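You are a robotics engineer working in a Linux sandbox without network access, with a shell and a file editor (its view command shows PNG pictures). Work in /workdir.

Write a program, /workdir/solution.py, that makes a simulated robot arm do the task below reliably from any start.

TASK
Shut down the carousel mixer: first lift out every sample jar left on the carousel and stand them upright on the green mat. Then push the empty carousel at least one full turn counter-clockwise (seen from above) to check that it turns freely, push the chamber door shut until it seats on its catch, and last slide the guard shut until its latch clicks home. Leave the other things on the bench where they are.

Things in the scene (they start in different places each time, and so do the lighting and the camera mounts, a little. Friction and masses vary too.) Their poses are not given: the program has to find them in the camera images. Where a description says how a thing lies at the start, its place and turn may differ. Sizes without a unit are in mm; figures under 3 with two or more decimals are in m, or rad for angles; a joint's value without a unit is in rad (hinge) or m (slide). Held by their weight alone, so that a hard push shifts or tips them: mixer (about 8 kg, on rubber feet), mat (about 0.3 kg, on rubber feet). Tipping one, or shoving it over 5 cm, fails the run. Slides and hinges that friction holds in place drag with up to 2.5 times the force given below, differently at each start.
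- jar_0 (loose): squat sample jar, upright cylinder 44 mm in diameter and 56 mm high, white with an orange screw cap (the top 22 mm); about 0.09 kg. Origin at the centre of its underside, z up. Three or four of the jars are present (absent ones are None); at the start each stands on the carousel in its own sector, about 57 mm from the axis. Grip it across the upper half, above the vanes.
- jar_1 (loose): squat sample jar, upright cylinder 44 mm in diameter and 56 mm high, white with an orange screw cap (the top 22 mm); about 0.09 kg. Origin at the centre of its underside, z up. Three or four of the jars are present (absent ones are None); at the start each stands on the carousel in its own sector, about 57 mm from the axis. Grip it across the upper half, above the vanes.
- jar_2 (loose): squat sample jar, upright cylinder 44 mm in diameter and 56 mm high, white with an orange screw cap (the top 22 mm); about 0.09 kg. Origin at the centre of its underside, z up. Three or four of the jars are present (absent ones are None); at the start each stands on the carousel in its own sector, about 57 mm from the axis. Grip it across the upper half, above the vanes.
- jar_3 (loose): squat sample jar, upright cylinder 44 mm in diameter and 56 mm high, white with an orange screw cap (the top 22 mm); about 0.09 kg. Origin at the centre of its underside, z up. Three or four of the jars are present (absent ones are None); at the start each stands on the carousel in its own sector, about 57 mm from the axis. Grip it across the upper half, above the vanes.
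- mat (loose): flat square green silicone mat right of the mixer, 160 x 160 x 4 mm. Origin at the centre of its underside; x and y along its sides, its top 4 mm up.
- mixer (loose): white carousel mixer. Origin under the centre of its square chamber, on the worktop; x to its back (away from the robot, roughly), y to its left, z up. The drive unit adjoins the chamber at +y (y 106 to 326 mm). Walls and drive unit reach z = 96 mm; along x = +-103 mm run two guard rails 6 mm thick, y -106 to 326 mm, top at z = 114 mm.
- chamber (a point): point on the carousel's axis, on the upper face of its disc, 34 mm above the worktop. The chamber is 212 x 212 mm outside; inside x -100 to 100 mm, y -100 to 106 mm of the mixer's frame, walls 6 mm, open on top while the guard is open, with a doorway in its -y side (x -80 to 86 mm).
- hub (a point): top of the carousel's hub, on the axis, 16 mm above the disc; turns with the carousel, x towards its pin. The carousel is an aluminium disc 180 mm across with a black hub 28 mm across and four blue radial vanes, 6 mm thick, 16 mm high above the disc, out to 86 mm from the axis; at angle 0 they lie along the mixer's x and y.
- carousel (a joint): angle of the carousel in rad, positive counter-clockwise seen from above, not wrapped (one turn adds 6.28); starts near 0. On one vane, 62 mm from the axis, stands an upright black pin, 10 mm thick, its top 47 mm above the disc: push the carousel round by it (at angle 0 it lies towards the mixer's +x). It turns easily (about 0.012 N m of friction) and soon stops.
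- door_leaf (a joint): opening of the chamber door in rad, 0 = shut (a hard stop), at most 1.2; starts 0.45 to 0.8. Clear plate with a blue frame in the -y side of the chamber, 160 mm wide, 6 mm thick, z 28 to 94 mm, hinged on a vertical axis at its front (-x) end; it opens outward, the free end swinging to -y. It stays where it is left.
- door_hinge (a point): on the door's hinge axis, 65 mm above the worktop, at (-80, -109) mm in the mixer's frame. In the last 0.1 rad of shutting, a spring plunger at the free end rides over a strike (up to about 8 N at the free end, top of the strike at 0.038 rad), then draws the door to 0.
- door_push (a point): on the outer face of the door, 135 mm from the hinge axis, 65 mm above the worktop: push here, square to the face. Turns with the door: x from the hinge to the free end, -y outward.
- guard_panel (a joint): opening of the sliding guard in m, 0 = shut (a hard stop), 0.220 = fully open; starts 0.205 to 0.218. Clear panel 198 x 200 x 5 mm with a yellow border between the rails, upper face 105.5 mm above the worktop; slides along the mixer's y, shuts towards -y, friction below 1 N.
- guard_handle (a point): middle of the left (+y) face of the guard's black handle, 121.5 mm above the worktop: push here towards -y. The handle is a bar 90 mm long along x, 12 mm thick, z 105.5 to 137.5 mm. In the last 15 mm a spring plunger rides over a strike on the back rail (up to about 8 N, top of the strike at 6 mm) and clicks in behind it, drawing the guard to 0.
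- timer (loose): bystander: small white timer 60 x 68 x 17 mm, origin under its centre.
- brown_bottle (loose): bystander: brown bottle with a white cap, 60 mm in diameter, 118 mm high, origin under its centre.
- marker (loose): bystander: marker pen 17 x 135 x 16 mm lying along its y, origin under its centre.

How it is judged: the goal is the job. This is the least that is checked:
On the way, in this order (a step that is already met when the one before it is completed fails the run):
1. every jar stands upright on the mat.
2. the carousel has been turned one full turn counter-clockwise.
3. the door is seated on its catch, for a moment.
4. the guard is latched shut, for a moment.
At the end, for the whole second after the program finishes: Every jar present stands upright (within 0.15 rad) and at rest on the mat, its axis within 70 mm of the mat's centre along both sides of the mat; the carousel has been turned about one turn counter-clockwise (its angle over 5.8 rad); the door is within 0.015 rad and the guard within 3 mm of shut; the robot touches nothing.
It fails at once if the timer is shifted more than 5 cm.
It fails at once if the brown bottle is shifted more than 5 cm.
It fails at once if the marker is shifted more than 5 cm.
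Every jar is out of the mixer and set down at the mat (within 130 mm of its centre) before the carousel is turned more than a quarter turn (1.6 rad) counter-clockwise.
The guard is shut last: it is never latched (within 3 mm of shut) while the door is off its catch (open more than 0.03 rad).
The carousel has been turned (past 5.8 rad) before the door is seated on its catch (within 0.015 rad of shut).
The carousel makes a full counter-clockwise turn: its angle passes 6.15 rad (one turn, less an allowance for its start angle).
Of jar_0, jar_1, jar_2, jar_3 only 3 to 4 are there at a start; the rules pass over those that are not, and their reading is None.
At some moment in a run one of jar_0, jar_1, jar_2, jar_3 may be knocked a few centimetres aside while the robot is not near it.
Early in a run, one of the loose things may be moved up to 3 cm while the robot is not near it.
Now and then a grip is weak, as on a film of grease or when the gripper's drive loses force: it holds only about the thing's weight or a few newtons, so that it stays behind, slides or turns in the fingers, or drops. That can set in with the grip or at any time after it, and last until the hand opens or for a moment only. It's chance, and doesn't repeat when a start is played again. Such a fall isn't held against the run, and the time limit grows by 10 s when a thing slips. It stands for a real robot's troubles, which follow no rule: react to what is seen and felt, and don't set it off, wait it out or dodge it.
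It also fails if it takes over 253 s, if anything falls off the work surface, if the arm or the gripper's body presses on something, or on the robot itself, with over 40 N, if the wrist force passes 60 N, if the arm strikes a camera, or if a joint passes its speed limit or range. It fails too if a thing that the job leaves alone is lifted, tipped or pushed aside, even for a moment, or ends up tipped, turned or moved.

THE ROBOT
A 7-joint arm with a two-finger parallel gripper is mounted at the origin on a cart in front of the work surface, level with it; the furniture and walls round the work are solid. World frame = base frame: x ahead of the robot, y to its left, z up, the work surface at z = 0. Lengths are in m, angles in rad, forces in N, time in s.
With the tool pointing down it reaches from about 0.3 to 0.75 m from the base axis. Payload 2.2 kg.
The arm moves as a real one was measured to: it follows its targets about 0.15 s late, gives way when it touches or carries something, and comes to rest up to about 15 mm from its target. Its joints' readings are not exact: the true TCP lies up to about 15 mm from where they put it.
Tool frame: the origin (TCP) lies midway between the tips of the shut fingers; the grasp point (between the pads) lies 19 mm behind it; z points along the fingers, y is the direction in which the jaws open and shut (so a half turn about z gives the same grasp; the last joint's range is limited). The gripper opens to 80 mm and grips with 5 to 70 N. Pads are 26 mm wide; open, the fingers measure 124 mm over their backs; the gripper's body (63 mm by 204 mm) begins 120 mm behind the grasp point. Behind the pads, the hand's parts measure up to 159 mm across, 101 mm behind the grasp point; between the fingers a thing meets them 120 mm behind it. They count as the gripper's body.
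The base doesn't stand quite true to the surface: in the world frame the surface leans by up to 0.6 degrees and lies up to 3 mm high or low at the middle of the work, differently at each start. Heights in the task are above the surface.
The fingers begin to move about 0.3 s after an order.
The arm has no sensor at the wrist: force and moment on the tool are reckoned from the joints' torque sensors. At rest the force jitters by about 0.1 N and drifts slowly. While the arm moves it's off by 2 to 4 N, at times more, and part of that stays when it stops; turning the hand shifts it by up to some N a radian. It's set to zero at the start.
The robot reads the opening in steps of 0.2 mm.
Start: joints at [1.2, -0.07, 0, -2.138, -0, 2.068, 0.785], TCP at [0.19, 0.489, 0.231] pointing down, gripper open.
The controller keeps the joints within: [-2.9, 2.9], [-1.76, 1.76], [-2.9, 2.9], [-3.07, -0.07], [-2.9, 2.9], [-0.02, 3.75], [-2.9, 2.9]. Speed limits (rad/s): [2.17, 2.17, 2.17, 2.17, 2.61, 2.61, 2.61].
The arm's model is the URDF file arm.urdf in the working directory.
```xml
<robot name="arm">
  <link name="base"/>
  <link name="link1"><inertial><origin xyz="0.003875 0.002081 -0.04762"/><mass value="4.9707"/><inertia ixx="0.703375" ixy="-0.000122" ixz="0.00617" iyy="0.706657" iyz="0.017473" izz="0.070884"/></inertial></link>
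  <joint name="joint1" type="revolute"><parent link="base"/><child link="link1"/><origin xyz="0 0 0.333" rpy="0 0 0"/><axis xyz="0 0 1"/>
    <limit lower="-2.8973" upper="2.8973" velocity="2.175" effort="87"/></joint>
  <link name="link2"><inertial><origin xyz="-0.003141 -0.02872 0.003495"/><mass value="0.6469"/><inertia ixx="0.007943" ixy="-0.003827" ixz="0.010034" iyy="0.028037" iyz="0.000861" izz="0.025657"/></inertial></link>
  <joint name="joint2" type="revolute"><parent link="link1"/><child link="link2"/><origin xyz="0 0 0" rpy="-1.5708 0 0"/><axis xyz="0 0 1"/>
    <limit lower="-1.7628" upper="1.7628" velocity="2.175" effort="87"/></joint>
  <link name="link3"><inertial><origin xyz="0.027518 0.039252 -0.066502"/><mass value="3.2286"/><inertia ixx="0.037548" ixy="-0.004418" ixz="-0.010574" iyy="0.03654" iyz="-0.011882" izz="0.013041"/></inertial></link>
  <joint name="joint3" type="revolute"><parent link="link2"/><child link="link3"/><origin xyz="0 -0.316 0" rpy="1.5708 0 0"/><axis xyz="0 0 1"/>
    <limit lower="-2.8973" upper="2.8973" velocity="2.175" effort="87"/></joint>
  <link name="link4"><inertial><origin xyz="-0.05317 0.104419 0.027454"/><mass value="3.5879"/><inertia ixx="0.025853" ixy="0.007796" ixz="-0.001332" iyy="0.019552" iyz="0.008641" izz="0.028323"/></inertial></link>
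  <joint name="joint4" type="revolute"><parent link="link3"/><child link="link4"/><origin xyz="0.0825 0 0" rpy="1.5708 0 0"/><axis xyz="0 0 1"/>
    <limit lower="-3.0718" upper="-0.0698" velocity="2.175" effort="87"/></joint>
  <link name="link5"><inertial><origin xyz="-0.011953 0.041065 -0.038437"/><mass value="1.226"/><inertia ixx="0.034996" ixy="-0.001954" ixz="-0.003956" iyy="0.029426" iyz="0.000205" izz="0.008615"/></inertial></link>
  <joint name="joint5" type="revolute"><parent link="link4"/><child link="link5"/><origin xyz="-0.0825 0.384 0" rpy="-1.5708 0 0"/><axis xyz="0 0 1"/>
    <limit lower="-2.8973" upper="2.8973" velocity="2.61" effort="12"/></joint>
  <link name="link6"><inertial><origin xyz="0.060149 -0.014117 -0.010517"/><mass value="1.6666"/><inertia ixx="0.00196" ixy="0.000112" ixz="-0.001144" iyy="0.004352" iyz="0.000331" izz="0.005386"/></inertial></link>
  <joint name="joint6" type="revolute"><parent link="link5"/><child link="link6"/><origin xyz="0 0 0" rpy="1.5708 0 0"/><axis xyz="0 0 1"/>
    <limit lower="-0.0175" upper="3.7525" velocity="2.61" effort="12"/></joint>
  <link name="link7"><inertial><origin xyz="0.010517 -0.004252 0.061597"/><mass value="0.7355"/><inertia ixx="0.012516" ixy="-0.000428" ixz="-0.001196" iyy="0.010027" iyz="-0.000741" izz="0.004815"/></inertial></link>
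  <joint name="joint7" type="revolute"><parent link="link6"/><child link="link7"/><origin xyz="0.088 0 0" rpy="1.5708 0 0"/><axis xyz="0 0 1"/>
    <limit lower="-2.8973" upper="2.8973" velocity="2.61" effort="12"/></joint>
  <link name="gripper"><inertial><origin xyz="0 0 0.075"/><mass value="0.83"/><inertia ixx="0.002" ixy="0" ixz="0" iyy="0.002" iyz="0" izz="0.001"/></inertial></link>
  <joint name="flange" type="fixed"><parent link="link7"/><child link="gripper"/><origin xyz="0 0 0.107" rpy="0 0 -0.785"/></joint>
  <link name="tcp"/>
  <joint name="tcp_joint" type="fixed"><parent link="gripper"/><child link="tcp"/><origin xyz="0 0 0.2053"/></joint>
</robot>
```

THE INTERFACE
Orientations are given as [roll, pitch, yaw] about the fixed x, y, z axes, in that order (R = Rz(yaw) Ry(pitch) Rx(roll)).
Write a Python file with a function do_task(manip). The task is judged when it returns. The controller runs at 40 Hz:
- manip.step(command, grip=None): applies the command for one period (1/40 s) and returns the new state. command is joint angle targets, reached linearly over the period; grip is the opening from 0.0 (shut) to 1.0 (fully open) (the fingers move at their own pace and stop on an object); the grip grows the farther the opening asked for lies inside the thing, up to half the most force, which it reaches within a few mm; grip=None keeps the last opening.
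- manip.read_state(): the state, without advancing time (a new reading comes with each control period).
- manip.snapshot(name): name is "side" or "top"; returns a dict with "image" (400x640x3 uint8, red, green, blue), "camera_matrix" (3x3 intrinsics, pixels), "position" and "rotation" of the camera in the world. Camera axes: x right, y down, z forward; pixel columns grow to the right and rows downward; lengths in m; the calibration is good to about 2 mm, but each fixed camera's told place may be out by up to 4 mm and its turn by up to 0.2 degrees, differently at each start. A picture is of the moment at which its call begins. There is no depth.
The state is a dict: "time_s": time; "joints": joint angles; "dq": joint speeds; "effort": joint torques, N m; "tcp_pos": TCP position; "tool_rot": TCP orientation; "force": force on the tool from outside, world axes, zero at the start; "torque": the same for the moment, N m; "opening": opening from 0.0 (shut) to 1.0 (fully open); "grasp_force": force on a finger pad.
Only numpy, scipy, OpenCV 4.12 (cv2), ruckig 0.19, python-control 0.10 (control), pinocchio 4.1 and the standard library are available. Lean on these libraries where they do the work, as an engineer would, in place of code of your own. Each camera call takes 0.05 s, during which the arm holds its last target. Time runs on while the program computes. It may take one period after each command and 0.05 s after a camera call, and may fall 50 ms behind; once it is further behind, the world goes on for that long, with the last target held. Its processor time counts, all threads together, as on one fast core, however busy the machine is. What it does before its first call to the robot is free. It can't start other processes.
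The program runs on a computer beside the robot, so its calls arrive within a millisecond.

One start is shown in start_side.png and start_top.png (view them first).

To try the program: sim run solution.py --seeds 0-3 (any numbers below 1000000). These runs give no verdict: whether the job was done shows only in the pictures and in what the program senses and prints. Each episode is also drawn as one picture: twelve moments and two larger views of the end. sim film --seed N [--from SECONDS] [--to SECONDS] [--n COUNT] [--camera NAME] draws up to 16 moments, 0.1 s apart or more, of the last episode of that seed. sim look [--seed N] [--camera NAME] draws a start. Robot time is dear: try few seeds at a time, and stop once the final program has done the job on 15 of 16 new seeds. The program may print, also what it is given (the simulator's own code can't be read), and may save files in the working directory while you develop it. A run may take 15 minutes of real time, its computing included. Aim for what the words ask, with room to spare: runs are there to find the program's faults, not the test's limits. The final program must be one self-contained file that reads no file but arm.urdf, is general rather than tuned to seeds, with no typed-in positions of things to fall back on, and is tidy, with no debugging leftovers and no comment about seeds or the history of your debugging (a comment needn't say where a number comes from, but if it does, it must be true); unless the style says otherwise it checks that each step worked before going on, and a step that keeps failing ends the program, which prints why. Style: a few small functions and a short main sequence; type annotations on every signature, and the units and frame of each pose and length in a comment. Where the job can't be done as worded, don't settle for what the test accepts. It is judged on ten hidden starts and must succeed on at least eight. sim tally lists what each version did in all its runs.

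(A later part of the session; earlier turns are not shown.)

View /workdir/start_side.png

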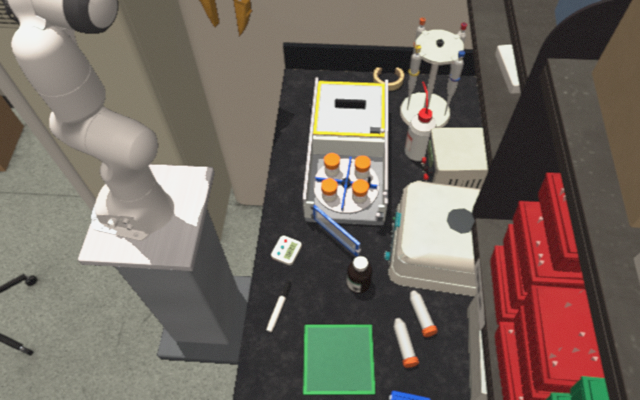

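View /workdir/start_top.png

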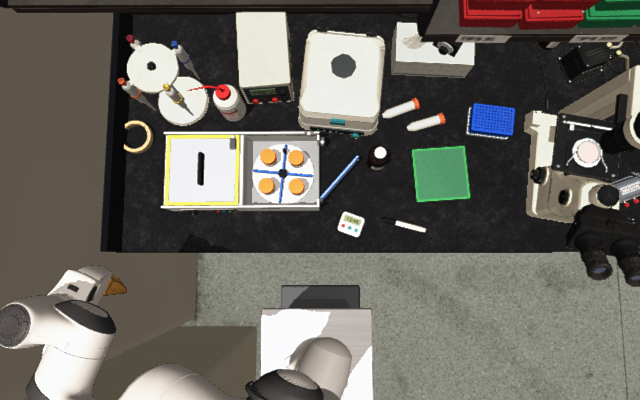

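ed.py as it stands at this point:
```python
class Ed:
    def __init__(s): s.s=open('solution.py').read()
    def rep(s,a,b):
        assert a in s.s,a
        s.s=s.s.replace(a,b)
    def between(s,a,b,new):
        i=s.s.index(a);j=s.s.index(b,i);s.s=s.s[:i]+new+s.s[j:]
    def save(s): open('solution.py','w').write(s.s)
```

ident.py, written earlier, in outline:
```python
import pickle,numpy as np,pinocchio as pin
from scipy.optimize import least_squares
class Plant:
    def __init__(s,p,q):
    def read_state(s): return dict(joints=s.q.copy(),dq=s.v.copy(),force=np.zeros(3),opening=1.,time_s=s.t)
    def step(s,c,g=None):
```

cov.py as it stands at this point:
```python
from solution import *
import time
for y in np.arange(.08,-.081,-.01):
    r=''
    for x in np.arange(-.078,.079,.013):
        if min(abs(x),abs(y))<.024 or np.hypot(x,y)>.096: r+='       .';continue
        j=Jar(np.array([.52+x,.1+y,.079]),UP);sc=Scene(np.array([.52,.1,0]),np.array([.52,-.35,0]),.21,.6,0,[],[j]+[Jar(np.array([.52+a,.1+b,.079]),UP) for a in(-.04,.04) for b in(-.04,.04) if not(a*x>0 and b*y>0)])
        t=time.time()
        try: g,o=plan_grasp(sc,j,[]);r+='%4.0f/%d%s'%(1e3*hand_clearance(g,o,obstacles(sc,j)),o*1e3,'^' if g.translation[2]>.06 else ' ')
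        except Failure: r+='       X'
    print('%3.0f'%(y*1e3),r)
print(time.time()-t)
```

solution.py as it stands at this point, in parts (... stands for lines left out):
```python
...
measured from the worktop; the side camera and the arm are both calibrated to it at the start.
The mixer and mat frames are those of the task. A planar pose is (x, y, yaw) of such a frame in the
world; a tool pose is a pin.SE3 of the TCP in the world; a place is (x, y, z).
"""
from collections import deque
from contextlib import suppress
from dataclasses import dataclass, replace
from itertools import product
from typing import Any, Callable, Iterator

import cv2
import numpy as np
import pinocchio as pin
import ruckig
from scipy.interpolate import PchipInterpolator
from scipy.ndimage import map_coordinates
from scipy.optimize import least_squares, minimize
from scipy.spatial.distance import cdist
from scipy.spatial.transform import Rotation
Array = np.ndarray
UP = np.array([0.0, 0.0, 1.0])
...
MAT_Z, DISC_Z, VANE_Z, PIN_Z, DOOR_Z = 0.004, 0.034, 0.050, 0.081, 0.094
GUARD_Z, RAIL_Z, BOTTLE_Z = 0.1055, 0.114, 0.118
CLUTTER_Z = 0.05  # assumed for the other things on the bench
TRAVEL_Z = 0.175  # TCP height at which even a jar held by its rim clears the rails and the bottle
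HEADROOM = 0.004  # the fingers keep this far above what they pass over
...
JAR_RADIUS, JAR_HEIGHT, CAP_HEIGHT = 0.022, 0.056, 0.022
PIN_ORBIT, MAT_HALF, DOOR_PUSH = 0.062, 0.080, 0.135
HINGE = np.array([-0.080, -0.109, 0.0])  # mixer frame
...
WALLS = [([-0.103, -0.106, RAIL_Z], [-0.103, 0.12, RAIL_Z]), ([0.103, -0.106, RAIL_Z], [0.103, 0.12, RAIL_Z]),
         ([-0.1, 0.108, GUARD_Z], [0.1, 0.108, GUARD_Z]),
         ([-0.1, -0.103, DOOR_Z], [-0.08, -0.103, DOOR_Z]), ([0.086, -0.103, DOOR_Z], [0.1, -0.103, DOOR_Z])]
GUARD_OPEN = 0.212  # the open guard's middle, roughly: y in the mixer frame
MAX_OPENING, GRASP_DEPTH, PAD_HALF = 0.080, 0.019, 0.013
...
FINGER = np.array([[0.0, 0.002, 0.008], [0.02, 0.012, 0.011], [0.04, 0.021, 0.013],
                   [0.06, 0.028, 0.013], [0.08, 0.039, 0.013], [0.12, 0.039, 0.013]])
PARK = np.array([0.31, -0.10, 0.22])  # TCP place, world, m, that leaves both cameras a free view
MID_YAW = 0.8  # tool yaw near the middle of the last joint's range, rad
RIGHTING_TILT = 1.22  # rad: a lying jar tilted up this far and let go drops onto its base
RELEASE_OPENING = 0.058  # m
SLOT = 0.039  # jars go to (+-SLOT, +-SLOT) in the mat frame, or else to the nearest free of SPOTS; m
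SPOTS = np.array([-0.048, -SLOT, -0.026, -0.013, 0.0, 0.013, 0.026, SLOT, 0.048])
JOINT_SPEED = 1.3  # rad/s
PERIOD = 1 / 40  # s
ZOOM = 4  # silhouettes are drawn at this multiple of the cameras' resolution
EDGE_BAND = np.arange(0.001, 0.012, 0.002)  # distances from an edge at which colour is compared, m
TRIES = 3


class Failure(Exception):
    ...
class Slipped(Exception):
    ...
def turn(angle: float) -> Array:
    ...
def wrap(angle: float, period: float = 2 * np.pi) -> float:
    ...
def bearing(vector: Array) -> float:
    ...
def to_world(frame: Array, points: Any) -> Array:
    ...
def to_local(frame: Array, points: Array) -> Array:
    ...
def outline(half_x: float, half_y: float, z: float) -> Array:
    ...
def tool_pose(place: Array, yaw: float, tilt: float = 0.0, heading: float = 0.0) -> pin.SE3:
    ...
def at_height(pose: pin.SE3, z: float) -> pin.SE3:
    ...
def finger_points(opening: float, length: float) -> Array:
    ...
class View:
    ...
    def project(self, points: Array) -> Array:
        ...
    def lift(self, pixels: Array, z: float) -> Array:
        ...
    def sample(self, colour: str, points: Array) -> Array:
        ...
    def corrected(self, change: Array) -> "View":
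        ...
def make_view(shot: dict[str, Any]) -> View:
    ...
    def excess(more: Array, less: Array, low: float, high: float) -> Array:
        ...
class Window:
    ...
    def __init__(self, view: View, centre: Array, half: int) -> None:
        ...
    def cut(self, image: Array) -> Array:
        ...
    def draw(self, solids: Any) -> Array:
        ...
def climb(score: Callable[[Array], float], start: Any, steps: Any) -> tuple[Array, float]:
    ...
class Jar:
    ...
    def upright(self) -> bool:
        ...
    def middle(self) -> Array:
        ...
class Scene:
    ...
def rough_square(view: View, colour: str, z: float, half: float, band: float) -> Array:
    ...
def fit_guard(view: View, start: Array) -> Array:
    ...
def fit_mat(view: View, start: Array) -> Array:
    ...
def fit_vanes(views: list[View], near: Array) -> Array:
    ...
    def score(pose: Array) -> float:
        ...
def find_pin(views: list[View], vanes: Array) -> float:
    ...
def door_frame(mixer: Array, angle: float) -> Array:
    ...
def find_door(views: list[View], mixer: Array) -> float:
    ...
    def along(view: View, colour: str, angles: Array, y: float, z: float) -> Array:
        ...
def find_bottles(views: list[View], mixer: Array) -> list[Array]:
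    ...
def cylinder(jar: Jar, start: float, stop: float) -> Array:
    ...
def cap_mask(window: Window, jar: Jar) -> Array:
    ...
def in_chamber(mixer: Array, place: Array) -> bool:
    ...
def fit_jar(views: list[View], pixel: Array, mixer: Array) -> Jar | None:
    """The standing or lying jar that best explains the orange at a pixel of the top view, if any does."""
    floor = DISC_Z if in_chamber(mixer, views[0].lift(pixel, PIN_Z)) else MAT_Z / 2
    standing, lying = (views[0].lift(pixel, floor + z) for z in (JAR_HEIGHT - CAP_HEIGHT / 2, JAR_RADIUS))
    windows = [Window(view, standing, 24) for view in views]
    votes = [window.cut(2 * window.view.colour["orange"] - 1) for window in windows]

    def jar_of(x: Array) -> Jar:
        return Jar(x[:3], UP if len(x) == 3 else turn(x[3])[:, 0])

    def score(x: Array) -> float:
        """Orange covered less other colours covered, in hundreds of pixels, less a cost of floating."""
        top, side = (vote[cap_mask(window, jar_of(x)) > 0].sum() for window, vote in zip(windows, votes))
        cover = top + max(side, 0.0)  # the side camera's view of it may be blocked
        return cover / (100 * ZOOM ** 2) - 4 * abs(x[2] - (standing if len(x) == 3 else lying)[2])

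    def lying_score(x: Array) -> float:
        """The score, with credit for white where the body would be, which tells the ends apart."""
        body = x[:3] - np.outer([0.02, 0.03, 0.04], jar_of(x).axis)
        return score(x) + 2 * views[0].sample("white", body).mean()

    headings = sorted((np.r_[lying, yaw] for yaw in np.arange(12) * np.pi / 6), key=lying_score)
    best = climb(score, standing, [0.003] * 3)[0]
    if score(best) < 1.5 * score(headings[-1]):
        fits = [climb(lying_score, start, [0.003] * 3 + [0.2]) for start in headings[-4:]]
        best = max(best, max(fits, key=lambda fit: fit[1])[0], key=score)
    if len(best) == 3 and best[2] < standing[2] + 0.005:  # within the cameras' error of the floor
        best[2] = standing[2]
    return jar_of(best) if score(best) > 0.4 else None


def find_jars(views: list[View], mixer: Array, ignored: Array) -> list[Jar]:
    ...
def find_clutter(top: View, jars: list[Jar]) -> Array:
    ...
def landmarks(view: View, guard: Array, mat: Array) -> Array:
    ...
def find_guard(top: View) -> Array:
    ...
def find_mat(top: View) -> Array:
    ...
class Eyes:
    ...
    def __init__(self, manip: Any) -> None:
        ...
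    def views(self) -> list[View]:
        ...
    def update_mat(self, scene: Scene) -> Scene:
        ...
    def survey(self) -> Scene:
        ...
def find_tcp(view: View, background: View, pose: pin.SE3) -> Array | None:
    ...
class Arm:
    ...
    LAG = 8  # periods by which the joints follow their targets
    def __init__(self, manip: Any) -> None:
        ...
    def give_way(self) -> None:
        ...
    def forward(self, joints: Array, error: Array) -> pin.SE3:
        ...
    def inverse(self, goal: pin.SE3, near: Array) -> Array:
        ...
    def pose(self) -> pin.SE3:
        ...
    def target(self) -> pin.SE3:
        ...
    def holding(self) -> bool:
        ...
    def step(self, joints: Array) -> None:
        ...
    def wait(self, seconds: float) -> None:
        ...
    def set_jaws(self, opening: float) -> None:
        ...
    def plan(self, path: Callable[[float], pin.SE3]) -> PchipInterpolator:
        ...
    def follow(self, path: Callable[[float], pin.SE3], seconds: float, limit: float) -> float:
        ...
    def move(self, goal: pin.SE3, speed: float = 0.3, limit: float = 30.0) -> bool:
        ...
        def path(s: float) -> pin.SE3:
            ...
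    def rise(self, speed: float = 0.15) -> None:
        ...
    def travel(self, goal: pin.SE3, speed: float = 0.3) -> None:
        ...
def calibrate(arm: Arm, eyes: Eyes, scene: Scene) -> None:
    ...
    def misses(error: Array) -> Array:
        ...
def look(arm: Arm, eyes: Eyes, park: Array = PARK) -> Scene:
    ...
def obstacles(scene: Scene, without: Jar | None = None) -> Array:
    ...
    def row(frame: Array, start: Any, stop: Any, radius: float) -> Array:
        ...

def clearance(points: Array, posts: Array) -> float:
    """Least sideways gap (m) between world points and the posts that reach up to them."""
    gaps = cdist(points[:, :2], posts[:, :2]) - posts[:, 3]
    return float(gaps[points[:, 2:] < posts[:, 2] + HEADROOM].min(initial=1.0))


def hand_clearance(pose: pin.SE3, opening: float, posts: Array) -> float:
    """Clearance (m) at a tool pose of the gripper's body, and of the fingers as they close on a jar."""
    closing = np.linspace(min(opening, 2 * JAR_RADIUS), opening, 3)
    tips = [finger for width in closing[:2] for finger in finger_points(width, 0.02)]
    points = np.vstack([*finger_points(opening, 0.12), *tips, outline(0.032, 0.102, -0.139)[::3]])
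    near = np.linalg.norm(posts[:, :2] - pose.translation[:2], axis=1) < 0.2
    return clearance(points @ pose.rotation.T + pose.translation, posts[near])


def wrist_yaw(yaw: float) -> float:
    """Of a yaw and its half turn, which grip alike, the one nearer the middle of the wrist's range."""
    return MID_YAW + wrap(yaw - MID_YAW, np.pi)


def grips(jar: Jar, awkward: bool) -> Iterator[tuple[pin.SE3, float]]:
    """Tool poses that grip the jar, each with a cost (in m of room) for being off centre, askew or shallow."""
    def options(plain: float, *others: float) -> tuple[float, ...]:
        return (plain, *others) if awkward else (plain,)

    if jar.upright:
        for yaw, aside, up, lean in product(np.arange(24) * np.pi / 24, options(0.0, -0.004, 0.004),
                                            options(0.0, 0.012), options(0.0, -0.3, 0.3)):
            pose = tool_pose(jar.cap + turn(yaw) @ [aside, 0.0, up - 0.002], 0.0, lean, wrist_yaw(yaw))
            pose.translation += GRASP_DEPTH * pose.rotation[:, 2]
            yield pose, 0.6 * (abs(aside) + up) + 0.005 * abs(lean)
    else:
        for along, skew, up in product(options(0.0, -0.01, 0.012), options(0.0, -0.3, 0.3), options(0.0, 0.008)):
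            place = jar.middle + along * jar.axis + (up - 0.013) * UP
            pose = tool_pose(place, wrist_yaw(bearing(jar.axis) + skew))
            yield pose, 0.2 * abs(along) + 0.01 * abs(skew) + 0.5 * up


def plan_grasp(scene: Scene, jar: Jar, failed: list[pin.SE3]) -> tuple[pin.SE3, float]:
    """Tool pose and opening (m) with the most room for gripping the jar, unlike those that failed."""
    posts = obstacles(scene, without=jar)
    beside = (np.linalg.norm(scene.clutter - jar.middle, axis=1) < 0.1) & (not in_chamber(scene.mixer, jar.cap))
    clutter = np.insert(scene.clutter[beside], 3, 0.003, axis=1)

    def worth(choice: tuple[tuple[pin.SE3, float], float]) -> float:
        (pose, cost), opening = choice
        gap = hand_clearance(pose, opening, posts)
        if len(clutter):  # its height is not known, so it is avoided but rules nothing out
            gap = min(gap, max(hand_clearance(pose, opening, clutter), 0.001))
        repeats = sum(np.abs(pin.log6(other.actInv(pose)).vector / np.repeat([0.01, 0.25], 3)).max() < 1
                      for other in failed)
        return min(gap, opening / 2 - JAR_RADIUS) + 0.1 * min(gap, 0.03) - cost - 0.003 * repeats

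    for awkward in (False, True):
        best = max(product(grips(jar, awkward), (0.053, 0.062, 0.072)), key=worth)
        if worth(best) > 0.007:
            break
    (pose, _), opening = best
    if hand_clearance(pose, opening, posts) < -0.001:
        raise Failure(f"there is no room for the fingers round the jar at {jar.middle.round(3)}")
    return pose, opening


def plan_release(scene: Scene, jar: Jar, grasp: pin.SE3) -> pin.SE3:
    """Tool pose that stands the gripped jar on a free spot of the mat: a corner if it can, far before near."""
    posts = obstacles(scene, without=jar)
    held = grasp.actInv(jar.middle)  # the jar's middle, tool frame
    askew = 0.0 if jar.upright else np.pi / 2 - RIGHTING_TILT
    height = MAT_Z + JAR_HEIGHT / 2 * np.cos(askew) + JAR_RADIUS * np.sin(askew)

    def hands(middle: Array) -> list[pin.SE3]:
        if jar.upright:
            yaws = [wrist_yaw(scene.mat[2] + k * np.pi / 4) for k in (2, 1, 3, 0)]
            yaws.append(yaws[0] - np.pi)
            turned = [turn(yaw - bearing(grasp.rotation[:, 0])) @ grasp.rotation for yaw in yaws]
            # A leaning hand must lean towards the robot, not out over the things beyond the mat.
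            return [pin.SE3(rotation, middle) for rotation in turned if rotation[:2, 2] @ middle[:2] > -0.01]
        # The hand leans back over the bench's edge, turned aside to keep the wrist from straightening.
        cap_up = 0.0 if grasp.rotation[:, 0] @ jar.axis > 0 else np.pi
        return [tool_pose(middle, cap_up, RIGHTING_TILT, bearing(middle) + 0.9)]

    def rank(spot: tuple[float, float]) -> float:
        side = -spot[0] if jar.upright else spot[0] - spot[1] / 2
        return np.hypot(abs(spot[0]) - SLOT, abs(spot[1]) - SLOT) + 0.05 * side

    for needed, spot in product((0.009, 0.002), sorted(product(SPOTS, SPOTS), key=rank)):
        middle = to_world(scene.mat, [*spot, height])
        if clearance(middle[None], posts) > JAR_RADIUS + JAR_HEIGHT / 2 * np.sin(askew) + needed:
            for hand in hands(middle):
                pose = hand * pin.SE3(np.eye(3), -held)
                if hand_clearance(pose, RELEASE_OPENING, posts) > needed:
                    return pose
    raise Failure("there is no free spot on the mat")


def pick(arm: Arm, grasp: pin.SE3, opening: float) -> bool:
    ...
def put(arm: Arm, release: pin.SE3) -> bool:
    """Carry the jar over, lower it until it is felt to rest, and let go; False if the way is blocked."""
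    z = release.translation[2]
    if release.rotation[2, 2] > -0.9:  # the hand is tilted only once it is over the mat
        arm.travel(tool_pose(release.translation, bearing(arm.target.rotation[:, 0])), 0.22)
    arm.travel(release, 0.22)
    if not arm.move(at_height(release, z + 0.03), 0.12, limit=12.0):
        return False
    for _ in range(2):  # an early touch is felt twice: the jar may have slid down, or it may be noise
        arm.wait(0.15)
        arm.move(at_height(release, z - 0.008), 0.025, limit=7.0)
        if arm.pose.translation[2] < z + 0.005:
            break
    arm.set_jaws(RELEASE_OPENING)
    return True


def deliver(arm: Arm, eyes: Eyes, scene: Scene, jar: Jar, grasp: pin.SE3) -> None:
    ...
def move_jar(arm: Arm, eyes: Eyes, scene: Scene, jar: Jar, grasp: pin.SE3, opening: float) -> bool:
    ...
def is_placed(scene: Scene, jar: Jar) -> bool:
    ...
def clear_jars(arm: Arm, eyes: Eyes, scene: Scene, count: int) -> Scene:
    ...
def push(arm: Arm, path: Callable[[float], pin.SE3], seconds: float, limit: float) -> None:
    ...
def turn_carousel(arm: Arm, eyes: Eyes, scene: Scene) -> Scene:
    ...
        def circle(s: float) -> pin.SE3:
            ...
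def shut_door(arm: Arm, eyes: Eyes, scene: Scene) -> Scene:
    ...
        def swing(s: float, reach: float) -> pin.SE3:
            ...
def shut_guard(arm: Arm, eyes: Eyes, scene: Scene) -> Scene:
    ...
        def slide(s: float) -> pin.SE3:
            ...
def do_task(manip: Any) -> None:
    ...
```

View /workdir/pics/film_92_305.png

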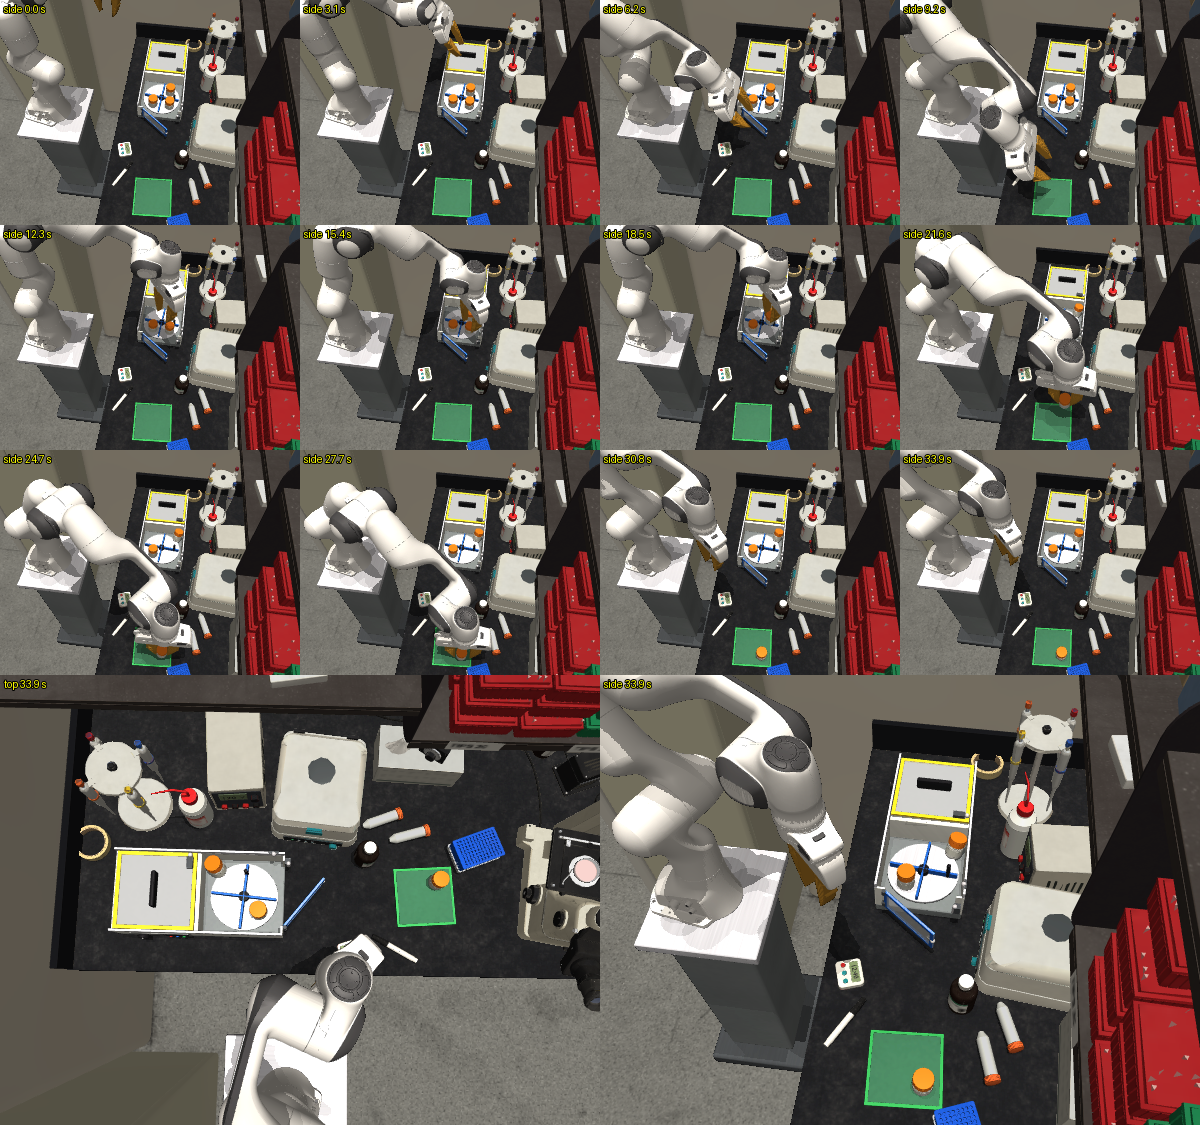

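```bash
cd /workdir; cp solution.py old/v2.py; python - <<'E'
from ed import Ed
e=Ed()
e.between('def grips(','def plan_grasp','''def grips(jar: Jar, level: int) -> Iterator[tuple[pin.SE3, float]]:
    """Tool poses that grip the jar, each with a cost (in m of room) for being off centre, askew or shallow."""
    if jar.upright:
        for yaw, aside, up, lean, depth in product(np.arange(24) * np.pi / 24, *STANDING_GRIPS[level]):
            pose = tool_pose(jar.cap + turn(yaw) @ [aside, 0.0, up - 0.002], 0.0, lean, wrist_yaw(yaw))
            pose.translation += depth * pose.rotation[:, 2]
            yield pose, 0.4 * (abs(aside) + up + GRASP_DEPTH - depth) + 0.003 * abs(lean)
    else:
        for along, skew, up in product(*LYING_GRIPS[level]):
            place = jar.middle + along * jar.axis + (up - 0.013) * UP
            pose = tool_pose(place, wrist_yaw(bearing(jar.axis) + skew))
            yield pose, 0.2 * abs(along) + 0.01 * abs(skew) + 0.5 * up


''')
e.rep("JOINT_SPEED = ",'''# Grips in levels, the plainest first. On a standing jar: shift of the pads across the jar (m), rise from
# the cap's middle (m), lean of the hand about the jaws' axis (rad), reach of the tips past the axis (m).
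STANDING_GRIPS = [([0.0], [0.0], [0.0], [GRASP_DEPTH]),
                  ([-0.004, 0.0, 0.004], [0.0, 0.012], [-0.3, 0.0, 0.3], [GRASP_DEPTH]),
                  ([-0.005, 0.0, 0.005], [0.0, 0.005], [-0.65, 0.65], [0.008, 0.014])]
# On a lying jar: shift along its axis (m), skew of the jaws (rad), rise from the deepest grip (m).
LYING_GRIPS = [([0.0], [0.0], [0.0]), ([-0.01, 0.0, 0.012], [-0.3, 0.0, 0.3], [0.0]),
               ([-0.01, 0.0, 0.012], [-0.3, 0.0, 0.3], [0.008])]
JOINT_SPEED = ''')
e.between('    for awkward in','    (pose, _), opening = best','''    choices = []
    for level, enough in enumerate((0.007, 0.003, 0.0)):
        choices.append(max(product(grips(jar, level), (0.053, 0.062, 0.072)), key=worth))
        if worth(choices[-1]) > enough:
            break
''')
e.rep("(pose, _), opening = best","(pose, _), opening = max(choices, key=worth)")
e.between('    def hands(middle','    for needed, spot','''    leaning = not jar.upright or grasp.rotation[2, 2] > -0.99

    def hands(middle: Array) -> list[pin.SE3]:
        # A leaning hand lies back over the bench's edge, turned aside to keep the wrist from straightening.
        heading = bearing(middle) + 0.9
        if not jar.upright:
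            return [tool_pose(middle, 0.0 if grasp.rotation[:, 0] @ jar.axis > 0 else np.pi, RIGHTING_TILT, heading)]
        if leaning:
            return [pin.SE3(turn(heading - bearing(grasp.rotation[:, 2])) @ grasp.rotation, middle)]
        return [tool_pose(middle, wrist_yaw(scene.mat[2] + k * np.pi / 4)) for k in (2, 1, 3, 0)]

    def rank(spot: tuple[float, float]) -> float:
        side = spot[0] - spot[1] / 2 if leaning else -spot[0]
        return np.hypot(abs(spot[0]) - SLOT, abs(spot[1]) - SLOT) + 0.05 * side

''')
e.rep("np.sin(askew)\n\n    leaning","np.sin(askew)\n    leaning")
e.rep("free spot of the mat: a corner if it can, far before near.","free spot of the mat, a corner if it can.")
e.rep('''            return [tool_pose(middle, 0.0 if grasp.rotation[:, 0] @ jar.axis > 0 else np.pi, RIGHTING_TILT, heading)]
''','''            cap_up = 0.0 if grasp.rotation[:, 0] @ jar.axis > 0 else np.pi
            return [tool_pose(middle, cap_up, RIGHTING_TILT, heading)]
''')
e.rep("best[2] < standing[2] + 0.005","abs(best[2] - standing[2]) < 0.005")
e.rep('''    if release.rotation[2, 2] > -0.9:  # the hand is tilted only once it is over the mat''','''    if release.rotation[2, 2] > arm.target.rotation[2, 2] + 0.1:  # tilting waits until over the mat''')
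e.save()
E
cat > cov.py <<'E'
from solution import *
from ident import Plant
import time
class Ideal:
    def __init__(s): s.q=np.array([-.3,-.71,0,-2.73,0,2.02,-.3]);s.log=[]
    def read_state(s): return dict(joints=s.q,dq=np.zeros(7),force=np.zeros(3),opening=1.)
    def step(s,c,g): s.q=s.a.targets[0];s.log.append(s.q);return s.read_state()
for mix,mat in (([.5,.05,0],[.5,-.29,0]),([.545,.15,0],[.56,-.42,0])):
  for x,y in [(70,70),(-70,70),(76,80),(-76,82),(65,78),(-65,60),(77,60),(65,30),(65,-30),(-70,-70),(-76,-76),(72,-72),(-52,80),(-78,50)]:
    j=Jar(np.array([mix[0]+x/1e3,mix[1]+y/1e3,.079]),UP);sc=Scene(np.array(mix),np.array(mat),.21,.6,0,[np.array([.58,-.18,.118])],[j]+[Jar(np.array([mix[0]+a,mix[1]+b,.079]),UP) for a in(-.04,.04) for b in(-.04,.04) if not(a*x>0 and b*y>0)],np.zeros((0,3)))
    t=time.process_time()
    try:
        g,o=plan_grasp(sc,j,[]);print((x,y),'%.1fs gap %.1f open %d lean %.2f'%(time.process_time()-t,1e3*hand_clearance(g,o,obstacles(sc,j)),o*1e3,np.arccos(-g.rotation[2,2])),((g.translation-j.cap)*1e3).round(),end=' ')
        m=Ideal();a=m.a=Arm(m);r=plan_release(sc,j,g);a.travel(g);a.move(g);a.travel(r);a.move(r);a.travel(tool_pose(PARK,MID_YAW));Q=np.array(m.log);print(abs(Q).max(0).round(1),Q[:,3].min().round(2),len(Q)/40)
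    except Failure as f: print((x,y),f)
E
python cov.py
```

```text
(70, 70) there is no room for the fingers round the jar at [0.57  0.12  0.062]
(-70, 70) there is no room for the fingers round the jar at [0.43  0.12  0.062]
(76, 80) there is no room for the fingers round the jar at [0.576 0.13  0.062]
(-76, 82) there is no room for the fingers round the jar at [0.424 0.132 0.062]
(65, 78) there is no room for the fingers round the jar at [0.565 0.128 0.062]
(-65, 60) 6.7s gap 4.5 open 53 lean 0.30 [ -1.   1. -20.] [0.6 0.7 0.3 2.7 0.7 2.8 2.7] -2.73 13.85
(77, 60) there is no room for the fingers round the jar at [0.577 0.11  0.062]
(65, 30) 7.6s gap 2.1 open 62 lean 0.30 [  5.   3. -20.] [0.6 0.7 0.1 2.7 0.7 2.9 0.8] -2.73 11.7
(65, -30) 9.1s gap 2.1 open 62 lean 0.30 [  5.  -3. -20.] [0.6 0.7 0.2 2.7 0.7 2.8 1.8] -2.73 12.8
(-70, -70) 4.8s gap 7.9 open 62 lean 0.30 [ -1.  -1. -20.] [0.6 0.7 0.3 2.7 0.7 2.8 2.7] -2.73 13.875
(-76, -76) 10.7s gap 1.8 open 53 lean 0.30 [ -1.  -1. -20.] [0.6 0.7 0.3 2.7 0.7 2.8 2.7] -2.73 13.875
(72, -72) 5.0s gap 9.2 open 72 lean 0.30 [  2.  -0. -20.] [0.6 0.7 0.2 2.7 0.7 2.9 1.3] -2.73 12.025
(-52, 80) 11.8s gap 5.3 open 53 lean 0.65 [ -1.   3. -13.] [0.7 0.7 0.2 2.7 1.4 2.6 1.7] -2.74 11.8
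(-78, 50) 5.2s gap 5.4 open 53 lean 0.00 [  0.   0. -21.] [0.5 0.7 0.2 2.7 0.1 2.6 1.4] -2.73 12.8
(70, 70) there is no room for the fingers round the jar at [0.615 0.22  0.062]
(-70, 70) there is no room for the fingers round the jar at [0.475 0.22  0.062]
(76, 80) there is no room for the fingers round the jar at [0.621 0.23  0.062]
(-76, 82) there is no room for the fingers round the jar at [0.469 0.232 0.062]
(65, 78) there is no room for the fingers round the jar at [0.61  0.228 0.062]
(-65, 60) 11.7s gap 4.5 open 53 lean 0.30 [ -1.   1. -20.] [0.7 0.7 0.3 2.7 0.5 2.6 2.7] -2.73 14.825
(77, 60) there is no room for the fingers round the jar at [0.622 0.21  0.062]
(65, 30) 9.0s gap 2.1 open 62 lean 0.30 [  5.   3. -20.] [0.7 0.7 0.1 2.7 0.5 2.8 0.6] -2.73 13.225
(65, -30) 10.2s gap 2.1 open 62 lean 0.30 [  5.  -3. -20.] [0.7 0.7 0.2 2.7 0.5 2.7 1.9] -2.73 13.675
(-70, -70) 5.3s gap 7.9 open 62 lean 0.30 [ -1.  -1. -20.] [0.7 0.7 0.3 2.7 0.5 2.6 2.7] -2.73 14.025
(-76, -76) 8.1s gap 1.8 open 53 lean 0.30 [ -1.  -1. -20.] [0.7 0.7 0.3 2.7 0.5 2.6 2.7] -2.73 13.975
(72, -72) 4.0s gap 9.2 open 72 lean 0.30 [  2.  -0. -20.] [0.7 0.7 0.2 2.7 0.5 2.8 1.5] -2.73 12.925
(-52, 80) 8.8s gap 5.3 open 53 lean 0.65 [ -1.   3. -13.] [0.8 0.7 0.2 2.7 1.2 2.6 1.6] -2.73 13.1
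(-78, 50) 4.0s gap 5.4 open 53 lean 0.00 [  0.   0. -21.] [0.7 0.9 0.2 2.7 0.1 2.5 1.5] -2.73 16.275
```

```bash
cd /workdir; python - <<'E'
from ed import Ed
e=Ed()
e.between('def hand_clearance','def wrist_yaw','''@cache
def hand_points(opening: float) -> Array:
    """Points (tool frame, m) on the gripper's body, the open fingers, and their tips as they close on a jar."""
    closing = np.linspace(min(opening, 2 * JAR_RADIUS), opening, 3)
    tips = [finger for width in closing[:2] for finger in finger_points(width, 0.02)]
    return np.vstack([*finger_points(opening, 0.12), *tips, outline(0.032, 0.102, -0.139)[::3]])


def hand_clearance(pose: pin.SE3, opening: float, posts: Array) -> float:
    """Clearance (m) of the hand at a tool pose and opening (m)."""
    return clearance(hand_points(opening) @ pose.rotation.T + pose.translation, posts)


''')
e.rep('''    gaps = cdist(points[:, :2], posts[:, :2]) - posts[:, 3]
''','''    points = points[points[:, 2] < posts[:, 2].max(initial=0.0) + HEADROOM]
    gaps = cdist(points[:, :2], posts[:, :2]) - posts[:, 3]
''')
e.rep("from itertools","from functools import cache\nfrom itertools")
e.rep('''    posts = obstacles(scene, without=jar)
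    beside =''','''    posts = obstacles(scene, without=jar)
    posts = posts[np.linalg.norm(posts[:, :2] - jar.middle[:2], axis=1) < 0.11 + 2 * posts[:, 3]]
    beside =''')
e.rep('''        if len(clutter):''','''        if gap < 0:
            return -np.inf
        if len(clutter):''')
e.rep('''    (pose, _), opening = max(choices, key=worth)
    if hand_clearance(pose, opening, posts) < -0.001:
        raise Failure(f"there is no room for the fingers round the jar at {jar.middle.round(3)}")
''','''    (pose, _), opening = best = max(choices, key=worth)
    if worth(best) == -np.inf:
        raise Failure(f"there is no room for the fingers round the jar at {jar.middle.round(3)}")
''')
e.rep("bearing(middle) + 0.9","bearing(middle) + 0.95")
e.rep("[0.008, 0.014])]","[0.004, 0.009, 0.014])]").__class__
e.save()
E
python cov.py
```

```text
(70, 70) 1.5s gap 3.9 open 53 lean 0.65 [  3.   2. -13.] [0.7 0.7 0.2 2.7 1.8 2.9 1.5] -2.74 12.9
(-70, 70) 1.6s gap 3.9 open 53 lean 0.65 [ -3.   2. -13.] [0.8 0.8 0.4 2.7 1.3 2.5 2. ] -2.73 13.375
(76, 80) 1.3s gap 1.1 open 53 lean 0.65 [-2. -2. -5.] [0.7 0.7 0.2 2.7 1.6 2.8 1.5] -2.74 12.075
(-76, 82) 1.2s gap 0.1 open 53 lean 0.65 [ 2. -2. -5.] [0.7 0.7 0.2 2.7 1.3 2.5 1.8] -2.74 11.725
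(65, 78) 1.5s gap 4.2 open 53 lean 0.65 [ 0.  0. -9.] [0.7 0.7 0.2 2.7 1.4 2.7 1.5] -2.74 11.875
(-65, 60) 1.6s gap 4.5 open 53 lean 0.30 [ -1.   1. -20.] [0.6 0.7 0.3 2.7 0.7 2.7 2.6] -2.73 13.8
(77, 60) 1.3s gap 0.0 open 53 lean 0.30 [  1.   1. -20.] [0.6 0.7 0.2 2.7 0.7 2.9 0.8] -2.73 11.875
(65, 30) 1.6s gap 2.1 open 62 lean 0.30 [  5.   3. -20.] [0.6 0.7 0.1 2.7 0.7 2.9 0.8] -2.73 11.7
(65, -30) 1.5s gap 2.1 open 62 lean 0.30 [  5.  -3. -20.] [0.6 0.7 0.2 2.7 0.7 2.8 1.8] -2.73 12.85
(-70, -70) 0.6s gap 7.9 open 62 lean 0.30 [ -1.  -1. -20.] [0.6 0.7 0.3 2.7 0.7 2.7 2.6] -2.73 13.775
(-76, -76) 1.4s gap 1.8 open 53 lean 0.30 [ -1.  -1. -20.] [0.6 0.7 0.3 2.7 0.7 2.7 2.6] -2.73 13.775
(72, -72) 0.5s gap 9.2 open 72 lean 0.30 [  2.  -0. -20.] [0.6 0.7 0.2 2.7 0.7 2.9 1.3] -2.73 12.075
(-52, 80) 1.6s gap 5.3 open 53 lean 0.65 [ -1.   3. -13.] [0.7 0.7 0.2 2.7 1.3 2.5 1.7] -2.74 11.75
(-78, 50) 0.6s gap 5.4 open 53 lean 0.00 [  0.   0. -21.] [0.5 0.7 0.2 2.7 0.1 2.6 1.4] -2.73 12.8
(70, 70) 1.2s gap 3.9 open 53 lean 0.65 [  3.   2. -13.] [0.8 0.7 0.2 2.7 1.7 3.  1.3] -2.73 13.95
(-70, 70) 1.5s gap 3.9 open 53 lean 0.65 [ -3.   2. -13.] [0.8 0.8 0.3 2.7 1.2 2.5 2.1] -2.73 14.3
(76, 80) 1.2s gap 1.1 open 53 lean 0.65 [-2. -2. -5.] [0.8 0.7 0.2 2.7 1.5 2.9 1.3] -2.73 13.275
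(-76, 82) 1.4s gap 0.1 open 53 lean 0.65 [ 2. -2. -5.] [0.8 0.7 0.2 2.7 1.1 2.5 1.7] -2.73 12.925
(65, 78) 1.5s gap 4.2 open 53 lean 0.65 [ 0.  0. -9.] [0.8 0.7 0.2 2.7 1.4 2.8 1.3] -2.73 13.275
(-65, 60) 1.5s gap 4.5 open 53 lean 0.30 [ -1.   1. -20.] [0.7 0.7 0.3 2.7 0.5 2.6 2.7] -2.73 14.8
(77, 60) 1.8s gap 0.0 open 53 lean 0.30 [  1.   1. -20.] [0.7 0.7 0.2 2.7 0.5 2.8 0.7] -2.73 13.425
(65, 30) 2.0s gap 2.1 open 62 lean 0.30 [  5.   3. -20.] [0.7 0.7 0.1 2.7 0.5 2.8 0.6] -2.73 13.225
(65, -30) 1.4s gap 2.1 open 62 lean 0.30 [  5.  -3. -20.] [0.7 0.7 0.2 2.7 0.5 2.7 1.9] -2.73 13.725
(-70, -70) 0.4s gap 7.9 open 62 lean 0.30 [ -1.  -1. -20.] [0.7 0.7 0.3 2.7 0.5 2.6 2.7] -2.73 13.95
(-76, -76) 1.3s gap 1.8 open 53 lean 0.30 [ -1.  -1. -20.] [0.7 0.7 0.3 2.7 0.5 2.6 2.7] -2.73 13.9
(72, -72) 0.5s gap 9.2 open 72 lean 0.30 [  2.  -0. -20.] [0.7 0.7 0.2 2.7 0.5 2.8 1.5] -2.73 12.975
(-52, 80) 1.6s gap 5.3 open 53 lean 0.65 [ -1.   3. -13.] [0.8 0.7 0.2 2.7 1.2 2.5 1.6] -2.73 13.1
(-78, 50) 0.5s gap 5.4 open 53 lean 0.00 [  0.   0. -21.] [0.7 0.9 0.2 2.7 0.1 2.5 1.5] -2.73 16.275
```

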